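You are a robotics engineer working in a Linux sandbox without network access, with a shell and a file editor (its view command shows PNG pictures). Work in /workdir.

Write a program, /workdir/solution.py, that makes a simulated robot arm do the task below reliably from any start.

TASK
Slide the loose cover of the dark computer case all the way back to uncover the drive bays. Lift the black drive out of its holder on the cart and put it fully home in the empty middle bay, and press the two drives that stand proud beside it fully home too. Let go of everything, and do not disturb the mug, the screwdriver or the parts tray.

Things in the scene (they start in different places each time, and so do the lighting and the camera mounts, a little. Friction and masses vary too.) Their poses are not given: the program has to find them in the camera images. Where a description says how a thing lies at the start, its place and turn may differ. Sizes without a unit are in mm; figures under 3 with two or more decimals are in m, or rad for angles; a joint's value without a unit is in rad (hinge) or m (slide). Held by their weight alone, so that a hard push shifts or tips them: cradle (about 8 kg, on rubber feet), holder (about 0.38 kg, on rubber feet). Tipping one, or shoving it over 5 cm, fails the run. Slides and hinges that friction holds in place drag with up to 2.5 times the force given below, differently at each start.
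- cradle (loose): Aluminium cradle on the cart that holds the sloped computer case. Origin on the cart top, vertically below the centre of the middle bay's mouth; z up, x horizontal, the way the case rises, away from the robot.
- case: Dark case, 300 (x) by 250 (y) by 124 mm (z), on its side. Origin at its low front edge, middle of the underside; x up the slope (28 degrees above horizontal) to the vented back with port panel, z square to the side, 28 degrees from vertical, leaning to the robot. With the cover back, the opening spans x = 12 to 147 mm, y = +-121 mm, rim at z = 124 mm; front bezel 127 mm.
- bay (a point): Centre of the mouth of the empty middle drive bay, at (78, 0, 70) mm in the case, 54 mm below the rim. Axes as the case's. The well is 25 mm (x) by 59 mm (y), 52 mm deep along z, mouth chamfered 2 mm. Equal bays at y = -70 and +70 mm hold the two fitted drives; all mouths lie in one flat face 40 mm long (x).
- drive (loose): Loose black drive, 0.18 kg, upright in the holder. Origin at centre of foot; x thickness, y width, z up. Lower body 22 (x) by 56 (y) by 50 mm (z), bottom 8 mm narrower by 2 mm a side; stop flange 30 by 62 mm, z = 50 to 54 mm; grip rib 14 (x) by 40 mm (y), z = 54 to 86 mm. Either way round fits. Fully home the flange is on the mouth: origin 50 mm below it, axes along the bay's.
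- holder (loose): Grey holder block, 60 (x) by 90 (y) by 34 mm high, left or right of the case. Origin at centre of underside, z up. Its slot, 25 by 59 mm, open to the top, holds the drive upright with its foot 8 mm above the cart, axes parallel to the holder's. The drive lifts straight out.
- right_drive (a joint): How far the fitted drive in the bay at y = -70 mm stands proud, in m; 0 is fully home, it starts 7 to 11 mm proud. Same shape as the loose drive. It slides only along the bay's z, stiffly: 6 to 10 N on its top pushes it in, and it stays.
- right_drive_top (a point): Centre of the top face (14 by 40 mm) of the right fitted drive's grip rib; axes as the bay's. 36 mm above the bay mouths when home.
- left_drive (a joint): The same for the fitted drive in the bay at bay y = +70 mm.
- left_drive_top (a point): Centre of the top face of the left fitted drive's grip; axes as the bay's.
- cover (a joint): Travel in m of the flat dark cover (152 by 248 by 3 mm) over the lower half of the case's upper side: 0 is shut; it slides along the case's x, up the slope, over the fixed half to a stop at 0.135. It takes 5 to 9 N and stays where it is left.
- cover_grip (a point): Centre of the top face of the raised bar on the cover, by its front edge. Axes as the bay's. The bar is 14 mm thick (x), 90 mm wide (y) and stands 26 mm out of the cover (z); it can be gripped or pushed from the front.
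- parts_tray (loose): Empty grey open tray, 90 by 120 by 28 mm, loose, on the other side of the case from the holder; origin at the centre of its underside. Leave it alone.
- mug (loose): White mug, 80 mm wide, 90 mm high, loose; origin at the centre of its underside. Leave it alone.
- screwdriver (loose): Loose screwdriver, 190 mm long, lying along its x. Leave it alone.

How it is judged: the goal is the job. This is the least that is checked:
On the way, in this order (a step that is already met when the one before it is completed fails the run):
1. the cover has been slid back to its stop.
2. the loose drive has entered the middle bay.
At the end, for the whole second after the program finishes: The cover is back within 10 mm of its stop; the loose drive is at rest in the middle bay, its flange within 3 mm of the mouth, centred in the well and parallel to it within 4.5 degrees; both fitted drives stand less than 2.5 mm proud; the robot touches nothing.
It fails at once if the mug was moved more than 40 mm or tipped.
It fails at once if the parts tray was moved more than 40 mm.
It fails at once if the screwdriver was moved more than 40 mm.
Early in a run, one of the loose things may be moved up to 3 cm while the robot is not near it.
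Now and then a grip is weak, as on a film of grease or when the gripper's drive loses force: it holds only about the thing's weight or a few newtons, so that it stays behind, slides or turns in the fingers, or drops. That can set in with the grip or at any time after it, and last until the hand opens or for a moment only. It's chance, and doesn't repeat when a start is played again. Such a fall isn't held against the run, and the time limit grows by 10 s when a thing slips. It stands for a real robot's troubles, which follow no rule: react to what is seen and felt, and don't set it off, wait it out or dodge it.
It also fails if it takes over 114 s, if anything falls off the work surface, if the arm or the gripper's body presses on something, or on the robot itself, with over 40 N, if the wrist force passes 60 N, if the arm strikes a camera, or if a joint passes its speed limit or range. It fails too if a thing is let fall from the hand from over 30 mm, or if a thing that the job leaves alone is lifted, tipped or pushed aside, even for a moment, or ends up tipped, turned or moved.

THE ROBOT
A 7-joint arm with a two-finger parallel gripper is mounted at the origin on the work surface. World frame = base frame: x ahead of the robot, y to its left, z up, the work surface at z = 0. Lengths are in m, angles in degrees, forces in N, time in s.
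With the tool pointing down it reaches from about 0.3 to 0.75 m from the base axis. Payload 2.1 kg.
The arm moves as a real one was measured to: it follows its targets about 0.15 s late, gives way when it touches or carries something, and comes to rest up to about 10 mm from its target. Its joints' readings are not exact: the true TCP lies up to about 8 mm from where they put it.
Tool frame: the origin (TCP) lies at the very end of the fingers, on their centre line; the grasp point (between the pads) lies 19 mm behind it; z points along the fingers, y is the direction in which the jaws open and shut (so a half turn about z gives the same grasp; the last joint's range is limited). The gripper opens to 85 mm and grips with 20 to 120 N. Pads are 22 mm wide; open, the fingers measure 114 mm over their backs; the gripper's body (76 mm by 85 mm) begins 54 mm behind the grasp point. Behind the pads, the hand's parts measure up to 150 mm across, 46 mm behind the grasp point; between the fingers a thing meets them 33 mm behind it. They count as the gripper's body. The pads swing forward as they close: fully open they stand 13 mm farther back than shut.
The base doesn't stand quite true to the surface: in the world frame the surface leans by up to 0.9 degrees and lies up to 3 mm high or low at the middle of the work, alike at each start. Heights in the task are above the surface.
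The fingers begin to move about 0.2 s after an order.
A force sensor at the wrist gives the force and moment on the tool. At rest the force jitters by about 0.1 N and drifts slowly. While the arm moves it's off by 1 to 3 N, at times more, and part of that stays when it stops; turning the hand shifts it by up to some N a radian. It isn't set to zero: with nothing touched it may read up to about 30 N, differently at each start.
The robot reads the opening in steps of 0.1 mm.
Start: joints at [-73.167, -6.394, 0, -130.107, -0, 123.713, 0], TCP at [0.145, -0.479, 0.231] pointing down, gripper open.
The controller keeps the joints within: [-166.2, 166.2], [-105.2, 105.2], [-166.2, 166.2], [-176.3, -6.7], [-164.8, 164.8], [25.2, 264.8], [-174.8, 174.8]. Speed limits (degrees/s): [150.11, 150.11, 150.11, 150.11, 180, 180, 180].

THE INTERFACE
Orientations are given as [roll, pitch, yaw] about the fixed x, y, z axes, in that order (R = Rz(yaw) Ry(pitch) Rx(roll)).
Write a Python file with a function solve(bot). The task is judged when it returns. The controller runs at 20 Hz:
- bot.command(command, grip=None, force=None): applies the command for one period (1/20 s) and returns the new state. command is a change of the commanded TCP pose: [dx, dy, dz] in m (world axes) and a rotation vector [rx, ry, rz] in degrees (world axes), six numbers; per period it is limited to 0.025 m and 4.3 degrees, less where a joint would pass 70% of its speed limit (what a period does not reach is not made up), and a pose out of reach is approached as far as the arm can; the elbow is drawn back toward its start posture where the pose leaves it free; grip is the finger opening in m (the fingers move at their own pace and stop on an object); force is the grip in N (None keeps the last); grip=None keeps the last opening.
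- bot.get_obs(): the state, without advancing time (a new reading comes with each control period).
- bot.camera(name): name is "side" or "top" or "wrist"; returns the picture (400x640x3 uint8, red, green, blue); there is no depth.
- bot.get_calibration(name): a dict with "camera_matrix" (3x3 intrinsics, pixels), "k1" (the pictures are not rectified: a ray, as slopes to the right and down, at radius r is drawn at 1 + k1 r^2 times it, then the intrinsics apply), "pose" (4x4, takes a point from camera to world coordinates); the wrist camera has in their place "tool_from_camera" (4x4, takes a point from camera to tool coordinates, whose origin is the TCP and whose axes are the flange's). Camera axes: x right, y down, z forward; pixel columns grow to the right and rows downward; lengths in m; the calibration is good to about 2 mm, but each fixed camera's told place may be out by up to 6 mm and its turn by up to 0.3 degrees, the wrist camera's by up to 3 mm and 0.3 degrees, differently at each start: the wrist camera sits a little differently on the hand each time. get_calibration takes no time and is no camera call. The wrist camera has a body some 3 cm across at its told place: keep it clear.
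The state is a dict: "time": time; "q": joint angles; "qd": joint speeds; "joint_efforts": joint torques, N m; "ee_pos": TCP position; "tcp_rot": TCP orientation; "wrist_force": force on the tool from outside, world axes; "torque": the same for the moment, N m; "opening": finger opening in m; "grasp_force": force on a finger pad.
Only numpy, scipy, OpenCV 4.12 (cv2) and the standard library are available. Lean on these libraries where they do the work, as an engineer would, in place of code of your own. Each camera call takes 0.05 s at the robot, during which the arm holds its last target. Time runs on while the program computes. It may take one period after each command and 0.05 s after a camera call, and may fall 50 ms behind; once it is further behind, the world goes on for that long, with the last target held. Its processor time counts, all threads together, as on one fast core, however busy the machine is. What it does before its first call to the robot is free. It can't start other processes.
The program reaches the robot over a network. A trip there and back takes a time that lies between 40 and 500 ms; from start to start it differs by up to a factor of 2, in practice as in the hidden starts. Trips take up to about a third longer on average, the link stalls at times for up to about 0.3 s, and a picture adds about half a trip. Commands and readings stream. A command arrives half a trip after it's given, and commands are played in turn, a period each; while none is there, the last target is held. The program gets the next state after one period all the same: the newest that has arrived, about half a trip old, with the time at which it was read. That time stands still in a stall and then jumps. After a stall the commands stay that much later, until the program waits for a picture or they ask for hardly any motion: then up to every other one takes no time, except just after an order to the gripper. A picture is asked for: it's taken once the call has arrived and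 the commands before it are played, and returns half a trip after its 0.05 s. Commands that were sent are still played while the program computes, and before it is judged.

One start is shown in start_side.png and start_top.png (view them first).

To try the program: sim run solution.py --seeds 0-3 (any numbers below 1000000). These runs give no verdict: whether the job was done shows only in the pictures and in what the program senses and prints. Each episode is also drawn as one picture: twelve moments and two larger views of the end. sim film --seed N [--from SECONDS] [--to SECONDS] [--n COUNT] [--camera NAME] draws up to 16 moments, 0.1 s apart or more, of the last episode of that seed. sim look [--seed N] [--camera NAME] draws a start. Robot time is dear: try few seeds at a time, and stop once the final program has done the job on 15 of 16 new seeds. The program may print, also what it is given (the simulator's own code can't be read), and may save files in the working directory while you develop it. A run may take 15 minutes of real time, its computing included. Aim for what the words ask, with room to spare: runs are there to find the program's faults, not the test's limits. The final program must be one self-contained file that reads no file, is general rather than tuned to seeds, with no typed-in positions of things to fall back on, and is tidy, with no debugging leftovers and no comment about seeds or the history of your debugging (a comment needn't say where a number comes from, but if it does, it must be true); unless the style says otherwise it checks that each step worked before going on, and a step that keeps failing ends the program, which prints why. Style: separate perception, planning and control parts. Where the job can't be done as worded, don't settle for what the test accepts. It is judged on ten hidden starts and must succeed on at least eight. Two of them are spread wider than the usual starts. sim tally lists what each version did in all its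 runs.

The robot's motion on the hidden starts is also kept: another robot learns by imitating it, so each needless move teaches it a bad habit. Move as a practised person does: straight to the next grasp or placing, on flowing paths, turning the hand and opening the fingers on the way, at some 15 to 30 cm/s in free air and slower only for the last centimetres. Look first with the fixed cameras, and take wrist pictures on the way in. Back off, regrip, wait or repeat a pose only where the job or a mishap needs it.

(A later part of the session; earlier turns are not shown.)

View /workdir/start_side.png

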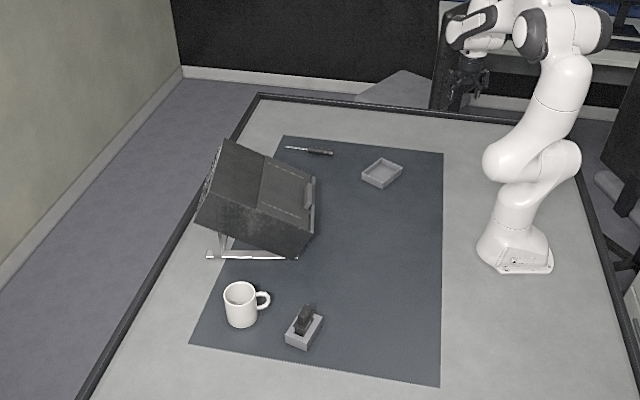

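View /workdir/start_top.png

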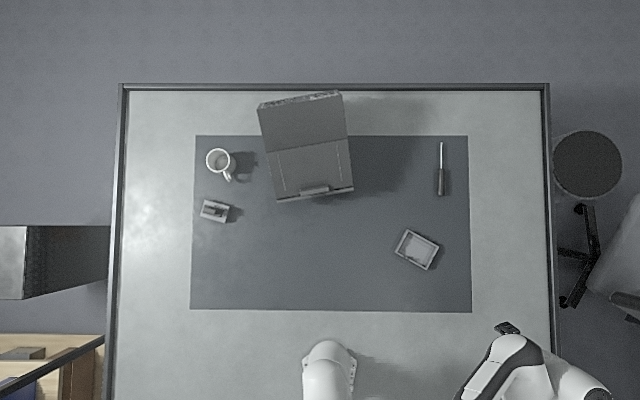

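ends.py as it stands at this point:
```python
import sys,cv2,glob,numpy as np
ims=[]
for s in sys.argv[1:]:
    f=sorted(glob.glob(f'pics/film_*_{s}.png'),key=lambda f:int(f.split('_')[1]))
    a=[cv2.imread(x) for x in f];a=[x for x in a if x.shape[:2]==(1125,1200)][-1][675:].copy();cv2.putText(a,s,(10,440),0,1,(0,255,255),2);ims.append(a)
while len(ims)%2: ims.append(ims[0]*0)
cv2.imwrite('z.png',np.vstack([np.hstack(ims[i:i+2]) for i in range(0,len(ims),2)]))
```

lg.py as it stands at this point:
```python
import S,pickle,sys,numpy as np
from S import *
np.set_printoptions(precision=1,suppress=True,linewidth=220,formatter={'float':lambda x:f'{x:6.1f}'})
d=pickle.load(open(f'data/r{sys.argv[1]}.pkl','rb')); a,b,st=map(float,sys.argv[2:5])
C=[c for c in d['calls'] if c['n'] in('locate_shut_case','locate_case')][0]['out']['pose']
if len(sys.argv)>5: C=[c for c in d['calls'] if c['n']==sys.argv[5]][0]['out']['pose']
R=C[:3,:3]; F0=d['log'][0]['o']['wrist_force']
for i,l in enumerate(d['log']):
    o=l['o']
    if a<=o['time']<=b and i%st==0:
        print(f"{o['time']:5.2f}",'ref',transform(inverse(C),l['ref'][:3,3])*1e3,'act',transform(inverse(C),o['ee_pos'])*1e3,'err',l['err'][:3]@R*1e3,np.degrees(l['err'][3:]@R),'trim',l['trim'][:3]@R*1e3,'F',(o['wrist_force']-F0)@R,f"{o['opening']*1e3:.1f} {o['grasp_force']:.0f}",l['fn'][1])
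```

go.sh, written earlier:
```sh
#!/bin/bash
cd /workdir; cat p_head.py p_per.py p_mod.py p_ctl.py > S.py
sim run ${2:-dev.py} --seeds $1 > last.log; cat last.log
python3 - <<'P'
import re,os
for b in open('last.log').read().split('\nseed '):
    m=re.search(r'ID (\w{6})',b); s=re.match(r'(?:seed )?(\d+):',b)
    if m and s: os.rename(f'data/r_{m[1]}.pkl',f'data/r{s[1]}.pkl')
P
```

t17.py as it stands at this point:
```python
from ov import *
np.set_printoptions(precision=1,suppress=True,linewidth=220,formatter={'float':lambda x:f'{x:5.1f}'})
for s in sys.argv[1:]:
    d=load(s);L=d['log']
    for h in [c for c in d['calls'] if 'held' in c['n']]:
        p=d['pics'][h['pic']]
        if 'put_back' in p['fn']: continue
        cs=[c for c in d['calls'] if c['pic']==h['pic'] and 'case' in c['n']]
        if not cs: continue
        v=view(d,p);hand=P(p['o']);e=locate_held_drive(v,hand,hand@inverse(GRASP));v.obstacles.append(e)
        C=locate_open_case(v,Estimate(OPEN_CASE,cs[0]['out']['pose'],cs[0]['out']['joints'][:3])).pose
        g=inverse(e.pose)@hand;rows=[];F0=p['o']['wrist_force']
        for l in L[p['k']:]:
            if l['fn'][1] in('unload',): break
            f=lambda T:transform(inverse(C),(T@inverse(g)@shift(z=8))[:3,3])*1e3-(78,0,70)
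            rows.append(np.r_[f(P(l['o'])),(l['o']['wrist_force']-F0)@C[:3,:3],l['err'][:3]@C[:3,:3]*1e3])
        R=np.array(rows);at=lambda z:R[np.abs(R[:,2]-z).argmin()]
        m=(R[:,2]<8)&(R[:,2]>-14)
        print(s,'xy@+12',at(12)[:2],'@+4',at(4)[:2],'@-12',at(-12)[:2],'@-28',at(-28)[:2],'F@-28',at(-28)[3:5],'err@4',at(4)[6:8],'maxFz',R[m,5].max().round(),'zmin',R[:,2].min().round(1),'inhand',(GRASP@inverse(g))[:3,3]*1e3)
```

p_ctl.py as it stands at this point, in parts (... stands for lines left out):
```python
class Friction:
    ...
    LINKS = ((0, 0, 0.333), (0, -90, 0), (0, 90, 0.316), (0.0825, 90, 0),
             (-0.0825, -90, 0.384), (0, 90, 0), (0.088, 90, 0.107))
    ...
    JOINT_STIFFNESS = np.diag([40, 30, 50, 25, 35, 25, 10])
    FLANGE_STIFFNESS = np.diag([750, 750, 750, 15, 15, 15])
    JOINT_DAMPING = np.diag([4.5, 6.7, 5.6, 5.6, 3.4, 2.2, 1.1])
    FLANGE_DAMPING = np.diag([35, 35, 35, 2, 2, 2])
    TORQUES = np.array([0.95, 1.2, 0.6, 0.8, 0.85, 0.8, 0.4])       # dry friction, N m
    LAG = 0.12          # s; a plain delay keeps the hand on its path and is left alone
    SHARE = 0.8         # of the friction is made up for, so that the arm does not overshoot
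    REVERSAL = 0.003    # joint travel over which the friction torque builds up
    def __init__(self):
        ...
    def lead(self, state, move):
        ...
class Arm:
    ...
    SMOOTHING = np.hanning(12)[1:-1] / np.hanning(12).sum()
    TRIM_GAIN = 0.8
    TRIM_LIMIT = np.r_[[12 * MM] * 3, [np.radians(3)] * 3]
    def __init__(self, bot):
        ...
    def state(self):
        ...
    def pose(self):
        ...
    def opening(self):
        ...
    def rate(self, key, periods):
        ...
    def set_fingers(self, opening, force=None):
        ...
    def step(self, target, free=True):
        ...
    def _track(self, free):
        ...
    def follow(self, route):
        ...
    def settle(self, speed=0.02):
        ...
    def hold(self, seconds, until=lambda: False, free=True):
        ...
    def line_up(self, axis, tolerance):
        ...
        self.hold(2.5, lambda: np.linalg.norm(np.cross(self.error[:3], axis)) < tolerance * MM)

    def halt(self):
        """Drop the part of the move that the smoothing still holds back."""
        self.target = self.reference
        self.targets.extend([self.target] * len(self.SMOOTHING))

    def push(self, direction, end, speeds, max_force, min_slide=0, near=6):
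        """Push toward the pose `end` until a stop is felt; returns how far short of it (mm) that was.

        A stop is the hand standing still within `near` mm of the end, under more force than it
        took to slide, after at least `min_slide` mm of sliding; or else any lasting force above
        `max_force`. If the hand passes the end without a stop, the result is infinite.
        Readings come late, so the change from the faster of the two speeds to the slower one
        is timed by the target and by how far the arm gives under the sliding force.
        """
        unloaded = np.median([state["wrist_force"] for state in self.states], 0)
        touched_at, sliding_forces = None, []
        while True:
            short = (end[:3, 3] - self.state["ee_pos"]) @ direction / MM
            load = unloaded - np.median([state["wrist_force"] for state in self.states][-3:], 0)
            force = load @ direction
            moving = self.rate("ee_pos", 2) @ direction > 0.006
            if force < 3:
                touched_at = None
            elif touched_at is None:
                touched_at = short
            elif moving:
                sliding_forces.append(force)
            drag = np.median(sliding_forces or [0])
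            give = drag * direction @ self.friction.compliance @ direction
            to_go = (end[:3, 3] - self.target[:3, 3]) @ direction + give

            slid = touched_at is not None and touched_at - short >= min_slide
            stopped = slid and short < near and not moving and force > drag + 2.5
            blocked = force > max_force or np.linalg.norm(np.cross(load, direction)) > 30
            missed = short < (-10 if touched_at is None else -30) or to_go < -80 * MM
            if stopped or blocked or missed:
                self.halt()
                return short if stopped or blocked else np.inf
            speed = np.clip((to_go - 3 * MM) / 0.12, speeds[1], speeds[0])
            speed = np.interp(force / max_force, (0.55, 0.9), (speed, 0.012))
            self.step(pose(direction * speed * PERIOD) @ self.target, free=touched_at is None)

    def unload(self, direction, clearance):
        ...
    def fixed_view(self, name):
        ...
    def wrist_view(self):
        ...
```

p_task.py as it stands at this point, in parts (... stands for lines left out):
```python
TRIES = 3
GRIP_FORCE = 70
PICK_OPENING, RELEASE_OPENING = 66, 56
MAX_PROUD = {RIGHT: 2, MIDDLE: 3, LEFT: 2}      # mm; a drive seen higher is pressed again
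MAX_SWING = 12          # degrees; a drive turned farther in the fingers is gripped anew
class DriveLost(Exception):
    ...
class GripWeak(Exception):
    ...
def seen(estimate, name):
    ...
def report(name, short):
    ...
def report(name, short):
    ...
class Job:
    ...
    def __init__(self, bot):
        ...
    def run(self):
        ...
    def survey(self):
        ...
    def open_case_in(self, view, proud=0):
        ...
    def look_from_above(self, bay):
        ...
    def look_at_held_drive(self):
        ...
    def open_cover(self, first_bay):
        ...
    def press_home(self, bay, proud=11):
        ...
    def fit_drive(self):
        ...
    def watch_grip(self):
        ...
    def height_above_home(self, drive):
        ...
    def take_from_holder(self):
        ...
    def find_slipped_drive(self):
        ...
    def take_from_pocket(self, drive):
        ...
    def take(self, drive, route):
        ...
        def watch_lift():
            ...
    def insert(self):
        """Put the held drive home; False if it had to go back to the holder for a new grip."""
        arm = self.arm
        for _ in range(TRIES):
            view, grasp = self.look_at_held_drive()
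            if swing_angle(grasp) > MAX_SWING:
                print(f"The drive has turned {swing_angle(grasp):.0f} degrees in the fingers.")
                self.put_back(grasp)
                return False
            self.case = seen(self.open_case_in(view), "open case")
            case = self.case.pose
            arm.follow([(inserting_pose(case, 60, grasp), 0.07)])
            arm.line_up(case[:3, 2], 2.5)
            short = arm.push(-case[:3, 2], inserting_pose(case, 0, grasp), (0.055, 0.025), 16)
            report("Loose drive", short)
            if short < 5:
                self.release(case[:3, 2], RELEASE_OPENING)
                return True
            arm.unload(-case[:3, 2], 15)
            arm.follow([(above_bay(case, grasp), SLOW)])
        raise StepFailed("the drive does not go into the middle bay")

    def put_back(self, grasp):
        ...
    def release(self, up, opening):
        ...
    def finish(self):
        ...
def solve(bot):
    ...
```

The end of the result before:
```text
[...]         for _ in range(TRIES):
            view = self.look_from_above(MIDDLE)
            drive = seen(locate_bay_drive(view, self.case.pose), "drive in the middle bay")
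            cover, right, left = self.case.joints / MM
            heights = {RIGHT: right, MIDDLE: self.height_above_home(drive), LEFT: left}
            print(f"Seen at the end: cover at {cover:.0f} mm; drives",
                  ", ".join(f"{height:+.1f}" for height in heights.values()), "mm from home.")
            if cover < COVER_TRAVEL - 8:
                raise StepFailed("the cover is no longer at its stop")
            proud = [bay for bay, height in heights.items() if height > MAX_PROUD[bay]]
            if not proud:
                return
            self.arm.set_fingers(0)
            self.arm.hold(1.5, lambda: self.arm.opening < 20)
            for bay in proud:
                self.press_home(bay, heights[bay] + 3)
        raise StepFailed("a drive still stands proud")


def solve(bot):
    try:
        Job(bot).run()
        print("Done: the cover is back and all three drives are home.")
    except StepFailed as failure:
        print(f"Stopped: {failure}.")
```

```bash
cd /workdir; sim run solution.py --seeds 24-29 | grep -v drawn; python3 ends.py 24 25 26 27 28 29
```

View /workdir/z.png

```text
seed 24: ran (32.88 s, 1.32 s of it while the program computed)
  peaks (forces smoothed over 0.04 s; joint_speed as a share of its limit): {'wrist_N': 29.53, 'joint_speed': 0.33}
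  printed:
    Cover: stop felt -5.1 mm short of its end.
    Left drive: stop felt +0.2 mm short of its end.
    Right drive: stop felt -1.1 mm short of its end.
    Loose drive: stop felt -0.1 mm short of its end.
    Seen at the end: cover at 134 mm; drives -1.1, -0.9, -0.5 mm from home.
    Done: the cover is back and all three drives are home.
seed 25: ran (31.94 s, 1.18 s of it while the program computed)
  peaks (forces smoothed over 0.04 s; joint_speed as a share of its limit): {'wrist_N': 27.07, 'joint_speed': 0.3}
  printed:
    Cover: stop felt -18.2 mm short of its end.
    Left drive: stop felt -1.9 mm short of its end.
    Right drive: stop felt -2.6 mm short of its end.
    Loose drive: stop felt -0.7 mm short of its end.
    Seen at the end: cover at 138 mm; drives -2.2, -2.7, -0.2 mm from home.
    Done: the cover is back and all three drives are home.
seed 26: ran (34.63 s, 1.05 s of it while the program computed)
  peaks (forces smoothed over 0.04 s; joint_speed as a share of its limit): {'wrist_N': 31.6, 'joint_speed': 0.29}
  printed:
    Cover: stop felt -21.1 mm short of its end.
    Right drive: stop felt -2.7 mm short of its end.
    Left drive: stop felt -0.3 mm short of its end.
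    Loose drive: stop felt -1.5 mm short of its end.
    Seen at the end: cover at 137 mm; drives -1.1, -2.0, +0.3 mm from home.
    Done: the cover is back and all three drives are home.
seed 27: ran (32.59 s, 0.82 s of it while the program computed)
  peaks (forces smoothed over 0.04 s; joint_speed as a share of its limit): {'wrist_N': 30.71, 'joint_speed': 0.32}
  printed:
    Cover: stop felt -2.5 mm short of its end.
    Left drive: stop felt +0.2 mm short of its end.
    Right drive: stop felt +0.3 mm short of its end.
    Loose drive: stop felt +0.2 mm short of its end.
    Seen at the end: cover at 136 mm; drives -0.0, -2.0, -0.7 mm from home.
    Done: the cover is back and all three drives are home.
seed 28: ran (37.76 s, 1.16 s of it while the program computed)
  peaks (forces smoothed over 0.04 s; joint_speed as a share of its limit): {'wrist_N': 30.3, 'joint_speed': 0.42}
  printed:
    Cover: stop felt -4.3 mm short of its end.
    Left drive: stop felt +0.6 mm short of its end.
    Right drive: stop felt +0.8 mm short of its end.
    Loose drive: stop felt +42.1 mm short of its end.
    Loose drive: stop felt -1.3 mm short of its end.
    Seen at the end: cover at 134 mm; drives -0.6, -1.7, -1.0 mm from home.
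    Done: the cover is back and all three drives are home.
seed 29: ran (31.77 s, 0.84 s of it while the program computed)
  peaks (forces smoothed over 0.04 s; joint_speed as a share of its limit): {'wrist_N': 25.52, 'joint_speed': 0.3}
  printed:
    Cover: stop felt -0.5 mm short of its end.
    Left drive: stop felt -1.7 mm short of its end.
    Right drive: stop felt -2.5 mm short of its end.
    Loose drive: stop felt -1.2 mm short of its end.
    Seen at the end: cover at 135 mm; drives -1.0, -2.3, -0.9 mm from home.
    Done: the cover is back and all three drives are home.
6 run
```

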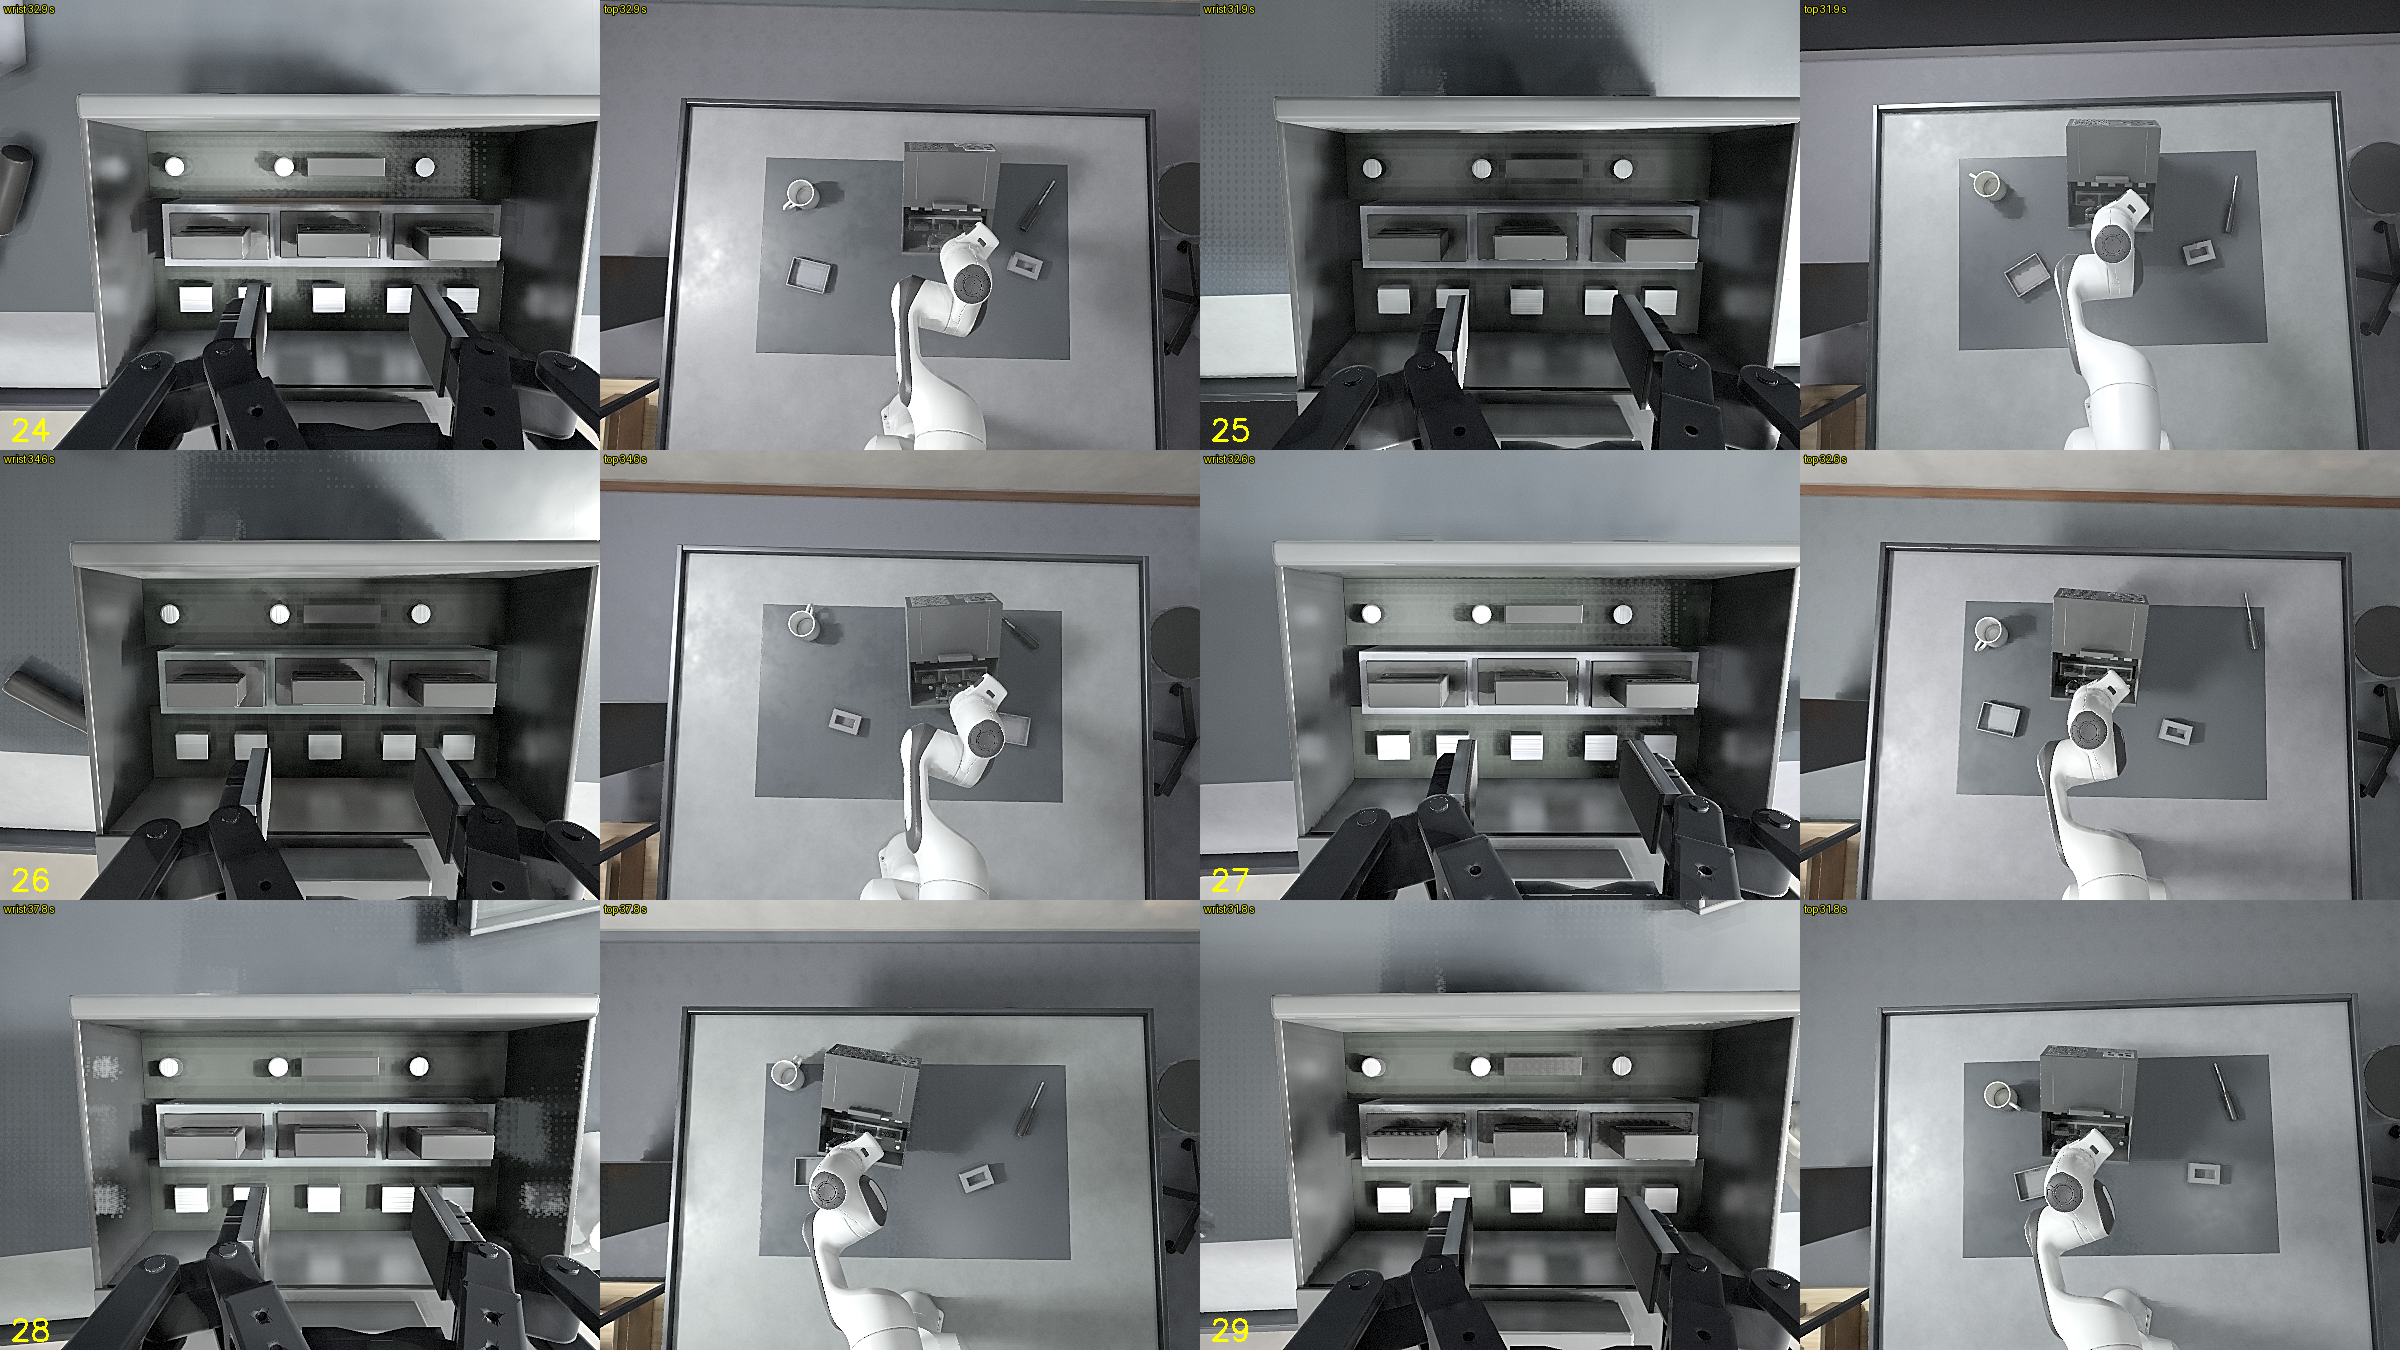

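```bash
cd /workdir; for s in 25 26; do sim film --seed $s --from 3.2 --to 10.7 --n 16 --camera wrist; done; sim film --seed 28 --from 23 --to 32 --n 16 --camera wrist; python3 - <<'E'
import cv2,glob,numpy as np
g=lambda s:cv2.imread(sorted(glob.glob(f'/workdir/pics/part_*_{s}.png'))[-1])
cv2.imwrite('/workdir/z.png',np.hstack([g(25),g(26)]));cv2.imwrite('/workdir/z2.png',g(28))
E
```

View /workdir/z.png

View /workdir/z2.png

```text
picture: /workdir/pics/part_5_25.png
picture: /workdir/pics/part_6_26.png
picture: /workdir/pics/part_7_28.png
```

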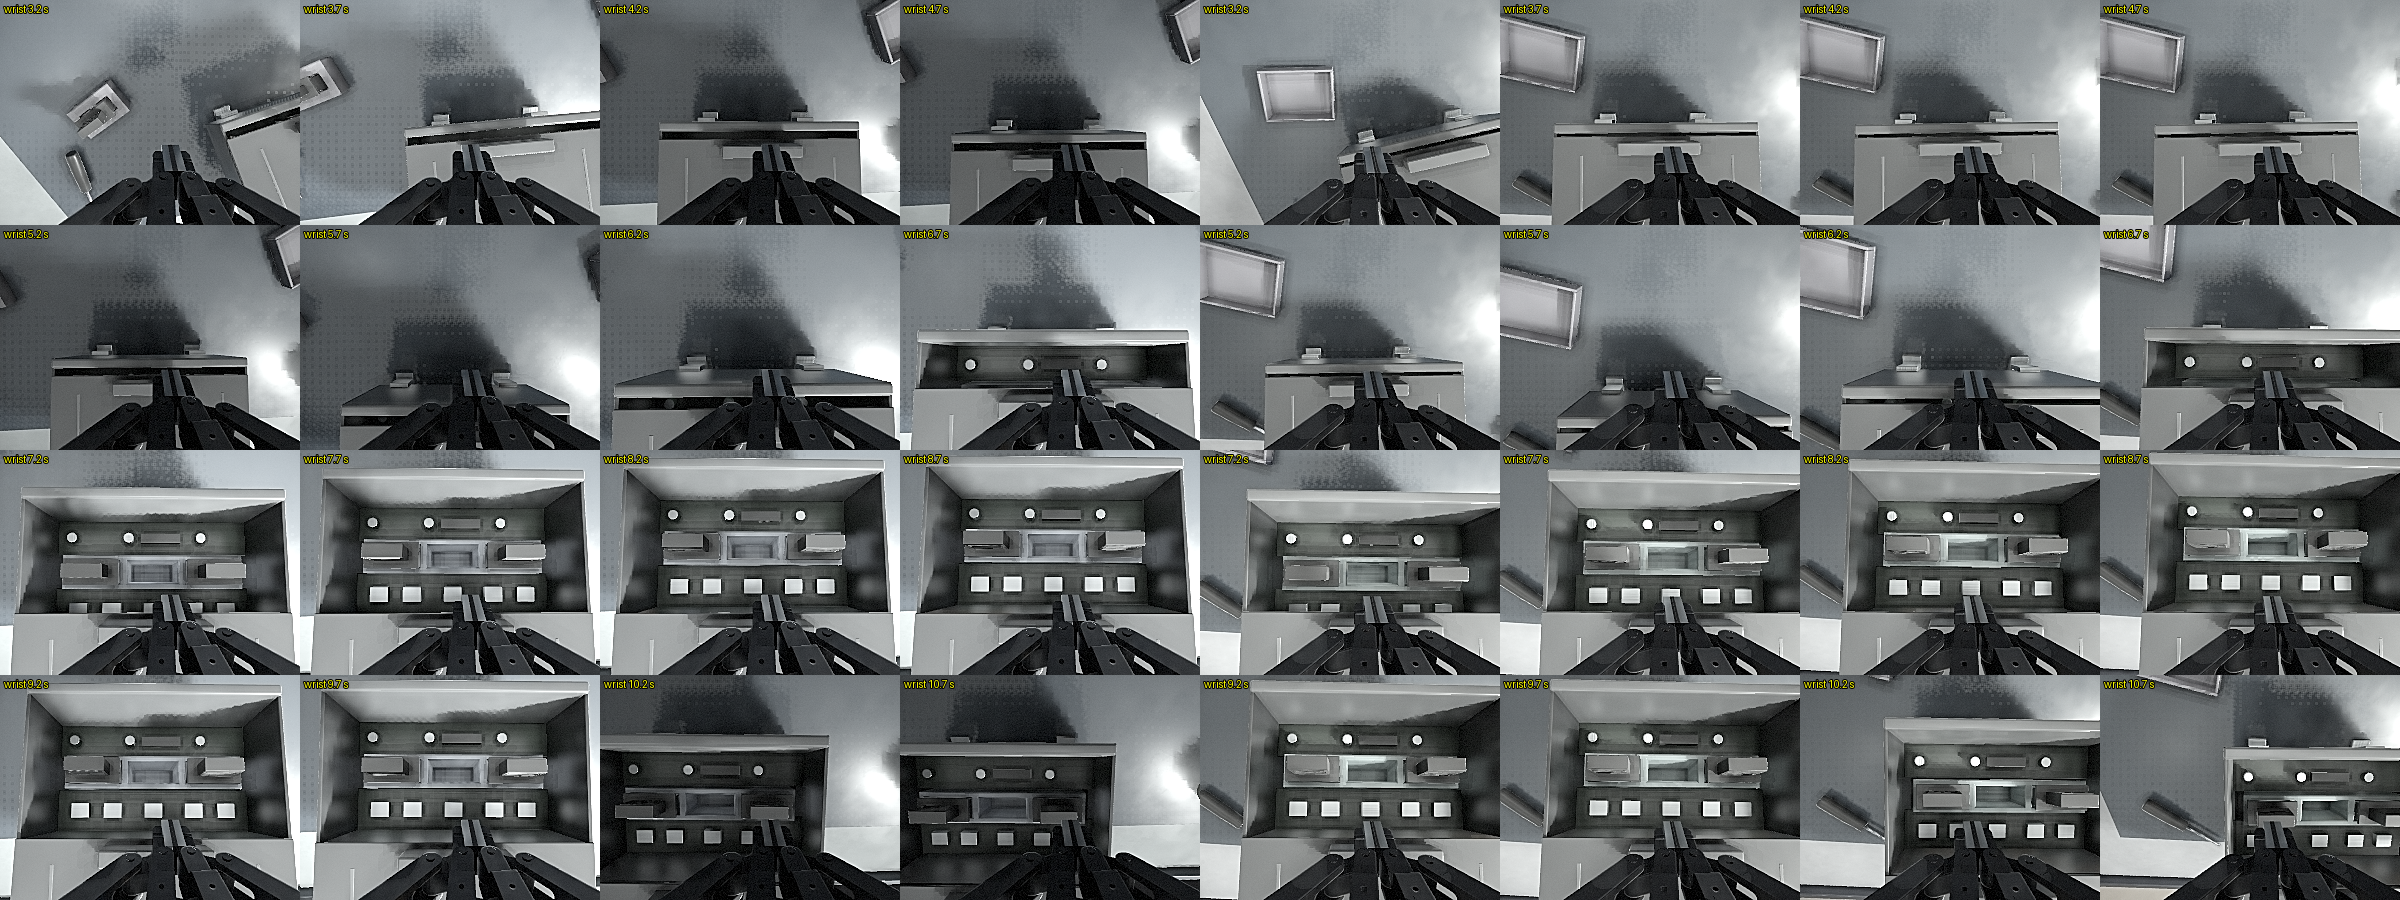

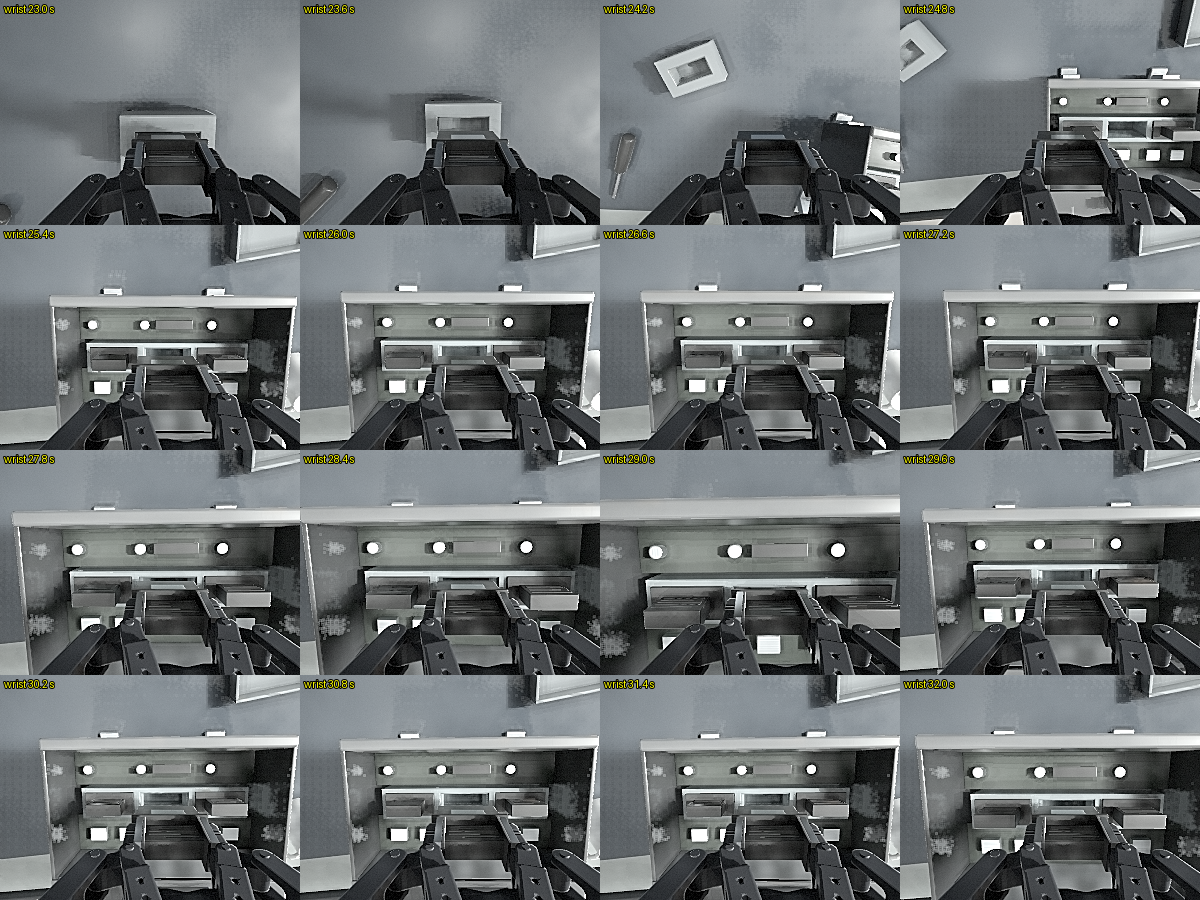

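```bash
cd /workdir; ./go.sh 28; sed -i 's/locate_held_drive(v,hand,hand@/locate_held_drive(v,hand@/' t17.py; python3 t17.py 28 904 906 908 909; python3 lg.py 28 26 30.5 2 locate_open_case | cut -c1-200
```

```text
seed 28: ran (38.73 s, 1.15 s of it while the program computed)
  peaks (forces smoothed over 0.04 s; joint_speed as a share of its limit): {'wrist_N': 28.05, 'joint_speed': 0.42}
  printed:
    Cover: stop felt -4.3 mm short of its end.
    Left drive: stop felt +0.7 mm short of its end.
    Right drive: stop felt +0.6 mm short of its end.
    Loose drive: stop felt +42.8 mm short of its end.
    Loose drive: stop felt +0.6 mm short of its end.
    Seen at the end: cover at 134 mm; drives -1.1, +0.3, -1.2 mm from home.
    Done: the cover is back and all three drives are home.
    sup case:0.79/0.32 holder:0.54/0.20 shut_case:0.71/0.36 open_case:0.75/0.20 holder:0.74/0.31 held_drive:0.75/0.15 open_case:0.71/0.20 held_drive:0.74/0.13 open_case:0.74/0.18 open_case:0.73/0.22 bay_drive:0.61/0.02
    moved [array([-9.7,  6.7,  0.9]), array([-2.2,  2.9,  0.7]), array([ 1.6, -1.3,  7.5]), array([ 1., -3., -1.]), array([-3.8,  2.7,  2.4]), array([ 0.1, -0.1,  0. ])]
    ID 702cc9
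seed 28 drawn, picture: /workdir/pics/film_55_28.png
1 run
28 xy@+12 [ -1.0  -3.4] @+4 [ -0.7  -3.4] @-12 [  1.0  -2.0] @-28 [  1.0  -2.0] F@-28 [ -3.0  -0.4] err@4 [  2.3   1.6] maxFz 26.0 zmin -2.7 inhand [  1.3  -0.6   2.0]
28 xy@+12 [  0.6  -2.2] @+4 [  1.0  -2.0] @-12 [  0.4  -1.7] @-28 [  0.2  -0.7] F@-28 [ -0.1  -0.3] err@4 [ -0.3   1.8] maxFz 1.0 zmin -41.5 inhand [  0.7  -0.8   2.0]
904 xy@+12 [  0.6  -0.1] @+4 [  0.0  -0.0] @-12 [  0.5  -0.0] @-28 [  0.5   0.0] F@-28 [  0.1  -0.3] err@4 [  0.5  -0.0] maxFz -0.0 zmin -42.1 inhand [  0.9   0.4  -0.7]
906 xy@+12 [ -0.6   0.8] @+4 [  2.1  -0.1] @-12 [-56.1  -4.4] @-28 [  1.1   0.7] F@-28 [  0.3   0.2] err@4 [ -1.4  -0.0] maxFz 5.0 zmin -44.2 inhand [  1.1   0.7   0.3]
906 xy@+12 [ -2.4   0.2] @+4 [ -1.9  -0.1] @-12 [ -1.2  -0.2] @-28 [ -0.7   0.1] F@-28 [  0.2   0.2] err@4 [  2.5   0.0] maxFz 1.0 zmin -43.7 inhand [ -0.8   0.2   0.6]
908 xy@+12 [  1.0   0.2] @+4 [  0.3   0.0] @-12 [  0.8   0.0] @-28 [  0.3  -0.1] F@-28 [ -0.5  -0.0] err@4 [ -0.1  -0.2] maxFz 0.0 zmin -42.2 inhand [ -3.0   0.1   1.2]
909 xy@+12 [  0.8  -0.2] @+4 [  0.3  -0.1] @-12 [  0.4   0.1] @-28 [  0.5   0.4] F@-28 [  0.1   0.2] err@4 [  0.3   0.2] maxFz 1.0 zmin -43.7 inhand [  1.2  -1.7   1.5]
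26.39 ref [  75.1   -0.0  176.2] act [  73.7   -0.1  173.0] err [   3.3    1.4    5.3] [   0.2   -1.0   -0.1] trim [   2.0   -0.2    1.0] F [  -1.3    0.2   -2.0] 39.0 70 follow
26.47 ref [  75.1   -0.0  175.4] act [  73.7   -0.2  172.9] err [   1.3    0.1    3.3] [   0.0   -0.6   -0.1] trim [   2.1   -0.2    1.3] F [  -1.4    0.2   -1.9] 39.0 70 follow
26.57 ref [  75.3   -0.1  172.4] act [  73.8   -0.2  173.0] err [   1.3    0.2    3.2] [   0.0   -0.6   -0.0] trim [   2.2   -0.1    1.6] F [  -1.4    0.2   -2.0] 39.0 70 follow
26.68 ref [  75.7   -0.2  167.1] act [  73.8   -0.2  173.0] err [   1.4    0.2    2.4] [   0.0   -0.6   -0.1] trim [   2.3   -0.1    1.8] F [  -1.4    0.2   -2.0] 39.0 70 follow
26.79 ref [  76.1   -0.4  160.3] act [  73.9   -0.3  173.0] err [   1.4    0.1   -0.1] [   0.0   -0.5   -0.1] trim [   2.4   -0.1    1.8] F [  -1.6    0.2   -2.1] 39.0 70 follow
26.87 ref [  76.6   -0.5  153.1] act [  74.2   -0.5  173.1] err [   1.2    0.3   -0.1] [   0.0   -0.5   -0.1] trim [   2.5   -0.1    1.8] F [  -1.6    0.3   -2.1] 39.0 70 follow
26.98 ref [  77.1   -0.7  146.0] act [  74.6   -1.9  172.4] err [   0.8    0.8   -0.1] [   0.1   -0.4   -0.1] trim [   2.6   -0.0    1.8] F [  -1.4    0.6   -1.4] 39.0 70 push
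27.02 ref [  77.5   -0.8  139.1] act [  74.6   -2.7  171.7] err [   0.8    2.4   -0.1] [   0.3   -0.3   -0.1] trim [   2.6    0.1    1.8] F [  -1.2    0.6   -1.9] 39.0 70 push
27.17 ref [  77.8   -0.9  132.7] act [  74.6   -4.6  166.4] err [   1.0    3.4   -0.3] [   0.5   -0.3   -0.1] trim [   2.7    0.3    1.8] F [  -1.3   -0.1   -1.5] 39.0 70 push
27.28 ref [  77.8   -1.0  126.8] act [  75.0   -5.2  158.8] err [   1.2    4.7   -0.0] [   0.6   -0.2   -0.1] trim [   2.8    0.6    1.8] F [  -1.0   -0.4   -1.1] 39.0 70 push
27.37 ref [  77.8   -1.0  121.2] act [  75.1   -5.1  152.3] err [   1.4    4.8   -0.0] [   0.5   -0.2   -0.0] trim [   2.9    0.9    1.8] F [  -0.6   -0.2   -1.8] 39.0 70 push
27.48 ref [  77.7   -1.1  115.7] act [  75.1   -4.1  144.1] err [   1.8    4.0   -0.3] [   0.4   -0.3   -0.0] trim [   3.0    1.2    1.8] F [  -0.4   -0.0   -2.5] 39.0 70 push
27.58 ref [  77.6   -1.1  110.2] act [  75.0   -2.9  136.6] err [   2.4    2.5    0.2] [   0.3   -0.3   -0.1] trim [   3.1    1.4    1.8] F [  -1.5    0.5   -2.3] 39.0 70 push
27.68 ref [  77.5   -1.1  104.7] act [  75.3   -2.6  130.2] err [   2.6    1.7   -0.2] [   0.2   -0.3   -0.1] trim [   3.3    1.5    1.8] F [  -1.6    0.5   -1.7] 39.0 70 push
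27.77 ref [  77.5   -1.2   99.2] act [  75.7   -2.5  124.8] err [   2.3    1.6   -0.1] [   0.2   -0.3   -0.0] trim [   3.5    1.7    1.8] F [  -1.2    0.9   -1.5] 39.0 71 push
27.89 ref [  77.4   -1.2   93.7] act [  75.8   -2.0  118.6] err [   1.9    1.0   -0.1] [   0.1   -0.3   -0.0] trim [   3.6    1.7    1.8] F [  -1.5    0.2   -1.6] 39.0 71 push
27.98 ref [  77.3   -1.2   88.3] act [  76.9   -1.3  117.2] err [   1.7    0.7   -0.1] [   0.2   -0.2    0.0] trim [   3.7    1.8    1.8] F [  -2.0    0.2    6.5] 39.0 71 push
28.04 ref [  77.2   -1.3   83.3] act [  76.8   -1.1  117.0] err [   0.7    0.2    0.1] [   0.2   -0.1    0.1] trim [   3.8    1.8    1.8] F [  -2.9    0.0   12.3] 39.0 72 push
28.19 ref [  77.2   -1.3   79.4] act [  76.7   -0.9  116.4] err [   0.9    0.0    0.1] [   0.4    0.1   -0.0] trim [   3.8    1.8    1.8] F [  -4.4    0.1   20.8] 39.0 73 push
28.28 ref [  77.2   -1.3   79.8] act [  76.7   -0.8  116.1] err [   0.9   -0.2   -3.3] [   0.7    0.3   -0.1] trim [   3.8    1.8    1.8] F [  -5.3   -0.1   26.1] 39.0 74 unload
28.37 ref [  77.2   -1.3   82.7] act [  76.0   -0.2  112.2] err [   1.0   -0.3   -8.3] [   0.8    0.4   -0.1] trim [   3.8    1.8    1.8] F [  -1.4    2.7    0.5] 38.8 72 unload
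28.47 ref [  77.3   -1.2   89.5] act [  75.3   -0.4   97.6] err [   1.9   -0.9   -3.5] [   0.4    0.4   -0.1] trim [   3.8    1.8    1.8] F [  -0.9    2.7   -1.6] 38.8 72 unload
28.57 ref [  77.5   -1.2   99.7] act [  74.6   -0.4   82.3] err [   2.4   -0.8    0.0] [  -0.1    0.1    0.0] trim [   3.8    1.8    1.8] F [  -1.5    1.0   -2.1] 38.8 72 unload
28.68 ref [  77.6   -1.1  111.1] act [  74.2   -0.1   76.0] err [   2.9   -0.9    1.7] [  -0.3   -0.2    0.1] trim [   3.8    1.8    1.8] F [  -4.7   -3.6    9.7] 39.0 73 follow
28.75 ref [  77.8   -1.0  122.3] act [  75.3    0.4   77.2] err [   2.6   -1.4    2.9] [  -0.3   -0.2    0.1] trim [   3.8    1.8    1.8] F [  -1.6    0.5   -1.9] 38.8 71 follow
28.88 ref [  77.8   -1.0  132.4] act [  75.7   -0.1   79.5] err [   1.6   -1.5    1.1] [  -0.3   -0.1    0.0] trim [   3.8    1.8    1.8] F [  -1.4    0.8   -2.8] 38.8 71 follow
28.98 ref [  77.8   -0.9  141.3] act [  76.0   -0.2   84.8] err [   1.4   -1.0    0.0] [  -0.2    0.0   -0.0] trim [   3.8    1.8    1.8] F [  -2.0    0.0   -3.3] 38.8 71 follow
29.05 ref [  77.7   -0.9  149.5] act [  76.2   -0.1   91.8] err [   1.3   -1.0   -0.2] [  -0.1    0.0   -0.0] trim [   3.8    1.8    1.8] F [  -2.4    0.2   -2.8] 38.8 71 follow
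29.16 ref [  77.6   -0.8  157.5] act [  76.6    0.3  105.1] err [   1.0   -1.2    0.3] [   0.0    0.0   -0.1] trim [   3.8    1.8    1.8] F [  -2.4    0.1   -2.4] 38.8 71 settle
29.28 ref [  77.5   -0.8  164.5] act [  77.2    0.9  121.6] err [   0.8   -1.8    0.3] [   0.2    0.0   -0.1] trim [   3.8    1.7    1.8] F [  -1.7    0.7   -1.4] 38.8 71 settle
29.37 ref [  77.5   -0.8  169.3] act [  78.5    0.9  131.4] err [  -0.2   -2.1   -0.3] [   0.2    0.2   -0.1] trim [   3.9    1.6    1.8] F [  -1.4    0.5   -0.7] 38.8 71 settle
29.47 ref [  77.5   -0.8  171.3] act [  79.1    0.1  140.4] err [  -1.3   -1.6   -0.0] [   0.2    0.4   -0.1] trim [   3.8    1.5    1.8] F [  -0.6    0.0   -2.6] 38.8 71 settle
29.53 ref [  77.5   -0.8  171.6] act [  78.9   -0.5  145.2] err [  -1.3   -0.9    0.2] [   0.3    0.4   -0.1] trim [   3.7    1.4    1.8] F [  -1.1    0.3   -2.2] 38.8 71 settle
29.65 ref [  77.5   -0.8  171.6] act [  78.7   -0.8  152.9] err [  -1.0   -0.1   -0.1] [   0.3    0.4   -0.1] trim [   3.6    1.4    1.8] F [  -1.7    0.1   -1.7] 38.8 71 settle
29.74 ref [  77.5   -0.8  171.6] act [  79.0   -0.7  159.0] err [  -1.1   -0.0    0.1] [   0.3    0.4   -0.1] trim [   3.6    1.4    1.8] F [  -1.3    0.3   -2.2] 38.8 71 settle
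29.88 ref [  77.5   -0.8  171.6] act [  79.5   -0.3  166.5] err [  -1.8   -0.4    0.0] [   0.2    0.4   -0.0] trim [   3.6    1.4    1.8] F [  -1.6    0.1   -1.6] 38.8 71 settle
29.96 ref [  77.5   -0.8  171.6] act [  79.4   -0.4  169.1] err [  -2.0   -0.5   -0.2] [   0.2    0.5   -0.0] trim [   3.6    1.4    1.8] F [  -1.3    1.0   -1.6] 38.8 71 settle
```

```bash
cd /workdir; python3 - <<'E'
def sub(f,a,b,n=1):
    s=open(f).read(); assert s.count(a)==n,(f,a,s.count(a)); open(f,'w').write(s.replace(a,b))
c,t='p_ctl.py','p_task.py'
sub(c,"min_slide=0, near=6):","min_slide=0, near=6, patience=0):")
sub(c,'''        took to slide, after at least `min_slide` mm of sliding; or else any lasting force above
        `max_force`. If the hand passes the end without a stop, the result is infinite.
''','''        took to slide, after at least `min_slide` mm of sliding; or else a force that stays above
        `max_force` for `patience` seconds. If the hand passes the end freely, the result is infinite.
''')
sub(c,"touched_at, sliding_forces = None, []","touched_at, sliding_forces, overloaded = None, [], 0")
sub(c,'''            blocked = force > max_force or''','''            overloaded = overloaded + PERIOD if force > max_force else 0
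            blocked = overloaded > patience or''')
sub(c,'''            if stopped or blocked or missed:
                self.halt()
                return''','''            if stopped or blocked or missed or overloaded:
                self.halt()
            if stopped or blocked or missed:
                return''')
sub(c,"(0.55, 0.9), (speed, 0.012))","(0.55, 0.9), (speed, 0.012)) * (not overloaded)")
sub(c,'''            speed = np.interp(force / max_force, (0.55, 0.9), (speed, 0.012)) * (not overloaded)''','''            speed = 0 if overloaded else np.interp(force / max_force, (0.55, 0.9), (speed, 0.012))''')
sub(t,'''            short = arm.push(-case[:3, 2], inserting_pose(case, 0, grasp), (0.055, 0.025), 16)
''','''            # A drive that catches on the mouth's chamfer may slide off it after a moment.
            short = arm.push(-case[:3, 2], inserting_pose(case, 0, grasp), (0.055, 0.025), 16,
                             patience=0.6)
''')
E
./go.sh 28;  python3 lg.py 28 27.5 30.5 2 locate_open_case | cut -c1-200
```

```text
seed 28: ran (35.28 s, 1.03 s of it while the program computed)
  peaks (forces smoothed over 0.04 s; joint_speed as a share of its limit): {'wrist_N': 34.95, 'joint_speed': 0.42}
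  printed:
    Cover: stop felt -1.4 mm short of its end.
    Left drive: stop felt +0.8 mm short of its end.
    Right drive: stop felt +0.8 mm short of its end.
    Loose drive: stop felt +1.6 mm short of its end.
    Seen at the end: cover at 136 mm; drives -0.9, -2.1, -0.5 mm from home.
    Done: the cover is back and all three drives are home.
    sup case:0.79/0.28 holder:0.54/0.21 shut_case:0.76/0.34 open_case:0.76/0.32 holder:0.75/0.25 held_drive:0.70/0.15 open_case:0.72/0.23 open_case:0.75/0.36 bay_drive:0.76/0.04
    moved [array([-9.3,  5.4,  2.7]), array([-2.4,  4.2, -1.1]), array([ 1.5, -1.2,  7.5]), array([ 2.5, -3.2, -1.2]), array([-2.3,  2.6,  1.8])]
    ID 702cc9
seed 28 drawn, picture: /workdir/pics/film_56_28.png
1 run
27.55 ref [  76.5   -0.4  107.9] act [  73.8   -2.1  133.7] err [   2.3    2.6    0.2] [   0.3   -0.3   -0.1] trim [   3.1    1.6    1.8] F [  -0.7    0.9   -2.1] 39.0 70 push
27.65 ref [  76.6   -0.4  102.4] act [  73.8   -1.6  127.6] err [   2.6    1.7   -0.1] [   0.3   -0.3   -0.1] trim [   3.3    1.7    1.8] F [  -1.7    0.2   -1.9] 39.0 70 push
27.74 ref [  76.6   -0.5   96.9] act [  74.3   -1.4  122.5] err [   2.4    1.4   -0.0] [   0.2   -0.3   -0.0] trim [   3.5    1.8    1.8] F [  -1.2    0.1   -2.3] 39.0 71 push
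27.86 ref [  76.6   -0.6   91.4] act [  74.7   -1.2  116.5] err [   2.0    1.1    0.2] [   0.2   -0.3   -0.0] trim [   3.6    1.9    1.8] F [  -4.7   -2.0   30.2] 39.0 75 push
27.95 ref [  76.7   -0.6   86.1] act [  75.8   -0.5  116.6] err [   1.0    0.5   -0.2] [   0.3   -0.1    0.1] trim [   3.7    2.0    1.8] F [  -3.6   -0.4   11.4] 39.0 72 push
28.01 ref [  76.7   -0.7   81.7] act [  75.6   -0.5  116.4] err [   0.8    0.2    0.0] [   0.4    0.1   -0.0] trim [   3.7    2.0    1.8] F [  -3.7   -0.1   14.2] 39.0 72 push
28.16 ref [  76.7   -0.7   79.9] act [  75.6   -0.2  115.8] err [   0.9    0.1   -0.1] [   0.5    0.2   -0.1] trim [   3.7    2.0    1.8] F [  -5.4   -0.3   23.5] 39.0 73 push
28.25 ref [  76.7   -0.7   79.9] act [  75.6   -0.1  115.5] err [   0.9   -0.2   -5.1] [   0.8    0.5   -0.1] trim [   3.7    2.0    1.8] F [  -6.6   -0.3   29.1] 39.0 74 push
28.33 ref [  76.7   -0.7   79.9] act [  75.5    0.0  115.2] err [   1.0   -0.4  -10.2] [   0.9    0.6   -0.1] trim [   3.7    2.0    1.8] F [  -7.3   -0.2   33.8] 39.0 75 push
28.43 ref [  76.7   -0.7   79.9] act [  74.7    0.4  111.9] err [   1.1   -0.5  -15.4] [   1.1    0.7   -0.1] trim [   3.7    2.0    1.8] F [  -1.6    2.6    1.8] 38.8 72 push
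28.54 ref [  76.7   -0.7   79.9] act [  74.0    0.3   94.0] err [   2.2   -1.0  -10.5] [   0.6    0.6   -0.1] trim [   3.7    2.0    1.8] F [  -1.3    3.4   -1.4] 38.8 72 push
28.64 ref [  76.7   -0.7   79.2] act [  73.0    0.4   79.1] err [   3.2   -1.0    0.2] [  -0.2    0.2    0.2] trim [   3.9    1.9    1.8] F [  -0.6    1.5   -3.1] 38.8 72 push
28.72 ref [  76.7   -0.8   77.0] act [  73.9    1.0   75.9] err [   3.6   -1.1    4.3] [  -0.3   -0.2    0.5] trim [   4.1    1.9    2.0] F [  -1.0    1.2   -1.1] 38.8 72 push
28.82 ref [  76.8   -0.8   72.9] act [  75.0    2.3   76.5] err [   1.5   -2.9    2.7] [  -0.5    0.0    0.4] trim [   4.3    1.7    2.3] F [  -2.4    0.5   -2.0] 38.8 72 push
28.94 ref [  76.8   -0.9   67.9] act [  75.0    2.2   76.4] err [   1.7   -3.0    0.5] [  -0.4    0.0    0.3] trim [   4.5    1.4    2.4] F [  -2.4    0.5   -1.7] 38.8 72 push
29.02 ref [  76.8   -0.9   63.5] act [  75.1    2.0   76.3] err [   1.7   -2.8    0.0] [  -0.4    0.0    0.3] trim [   4.6    1.2    2.4] F [  -2.4    0.5   -1.7] 38.8 72 push
29.12 ref [  76.9   -1.0   60.2] act [  75.1    1.6   76.2] err [   1.7   -2.6   -0.1] [  -0.3    0.1    0.3] trim [   4.7    1.0    2.4] F [  -3.0    0.6   -1.5] 38.8 72 push
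29.24 ref [  76.9   -1.0   57.5] act [  75.1    1.5   76.0] err [   1.7   -2.3    0.1] [  -0.2    0.1    0.2] trim [   4.9    0.8    2.4] F [  -3.2    0.6    3.0] 39.0 72 push
29.35 ref [  76.9   -1.0   55.0] act [  75.1    1.4   75.9] err [   1.6   -2.2   -0.1] [  -0.2    0.1    0.1] trim [   4.9    0.7    2.4] F [  -4.2    0.1    9.1] 39.0 73 push
29.43 ref [  76.9   -1.1   52.5] act [  75.2    1.3   75.8] err [   1.6   -2.2    0.0] [  -0.1    0.2   -0.0] trim [   4.9    0.7    2.4] F [  -4.5    0.1   12.1] 39.0 73 push
29.50 ref [  76.9   -1.1   50.1] act [  75.2    1.3   75.8] err [   1.6   -2.1   -0.7] [  -0.1    0.2   -0.2] trim [   4.9    0.7    2.4] F [  -4.8    0.1   14.7] 39.0 74 push
29.62 ref [  76.9   -1.1   48.9] act [  75.2    1.2   75.7] err [   1.6   -2.1   -5.4] [  -0.0    0.3   -0.3] trim [   4.9    0.7    2.4] F [  -5.6   -0.2   18.8] 39.0 74 push
29.71 ref [  76.9   -1.1   48.9] act [  75.2    1.2   75.6] err [   1.6   -2.1  -10.1] [   0.0    0.3   -0.4] trim [   4.9    0.7    2.4] F [  -5.9   -0.3   21.2] 39.0 74 push
29.84 ref [  76.9   -1.1   49.0] act [  75.2    1.1   75.6] err [   1.6   -2.1  -13.9] [   0.1    0.3   -0.4] trim [   4.9    0.7    2.4] F [  -6.7   -0.7   25.0] 39.0 75 unload
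29.94 ref [  76.9   -1.1   50.4] act [  75.2    1.2   75.5] err [   1.6   -2.2  -16.8] [   0.1    0.4   -0.5] trim [   4.9    0.7    2.4] F [  -7.2   -1.1   28.0] 39.0 75 unload
30.02 ref [  76.9   -1.0   55.2] act [  75.2    1.1   75.5] err [   1.6   -2.2  -19.3] [   0.1    0.4   -0.5] trim [   4.9    0.7    2.4] F [  -7.4   -1.1   29.5] 39.0 75 hold
30.13 ref [  76.8   -0.9   62.7] act [  75.2    1.1   75.5] err [   1.6   -2.2  -21.8] [   0.2    0.4   -0.5] trim [   4.9    0.7    2.4] F [  -7.4   -1.3   30.2] 39.0 75 hold
30.22 ref [  76.8   -0.8   69.2] act [  75.2    1.1   75.5] err [   1.6   -2.2  -20.3] [   0.2    0.4   -0.5] trim [   4.9    0.7    2.4] F [  -7.4   -1.4   30.1] 39.0 75 hold
30.34 ref [  76.8   -0.8   72.2] act [  75.3    1.2   75.5] err [   1.6   -2.1  -12.7] [   0.2    0.4   -0.5] trim [   4.9    0.7    2.4] F [  -7.2   -1.3   30.4] 39.0 75 hold
30.41 ref [  76.8   -0.8   72.6] act [  75.1    1.1   75.5] err [   1.6   -2.0   -6.2] [   0.2    0.4   -0.6] trim [   4.9    0.7    2.4] F [  -5.6   -0.1   26.9] 39.0 75 hold
```

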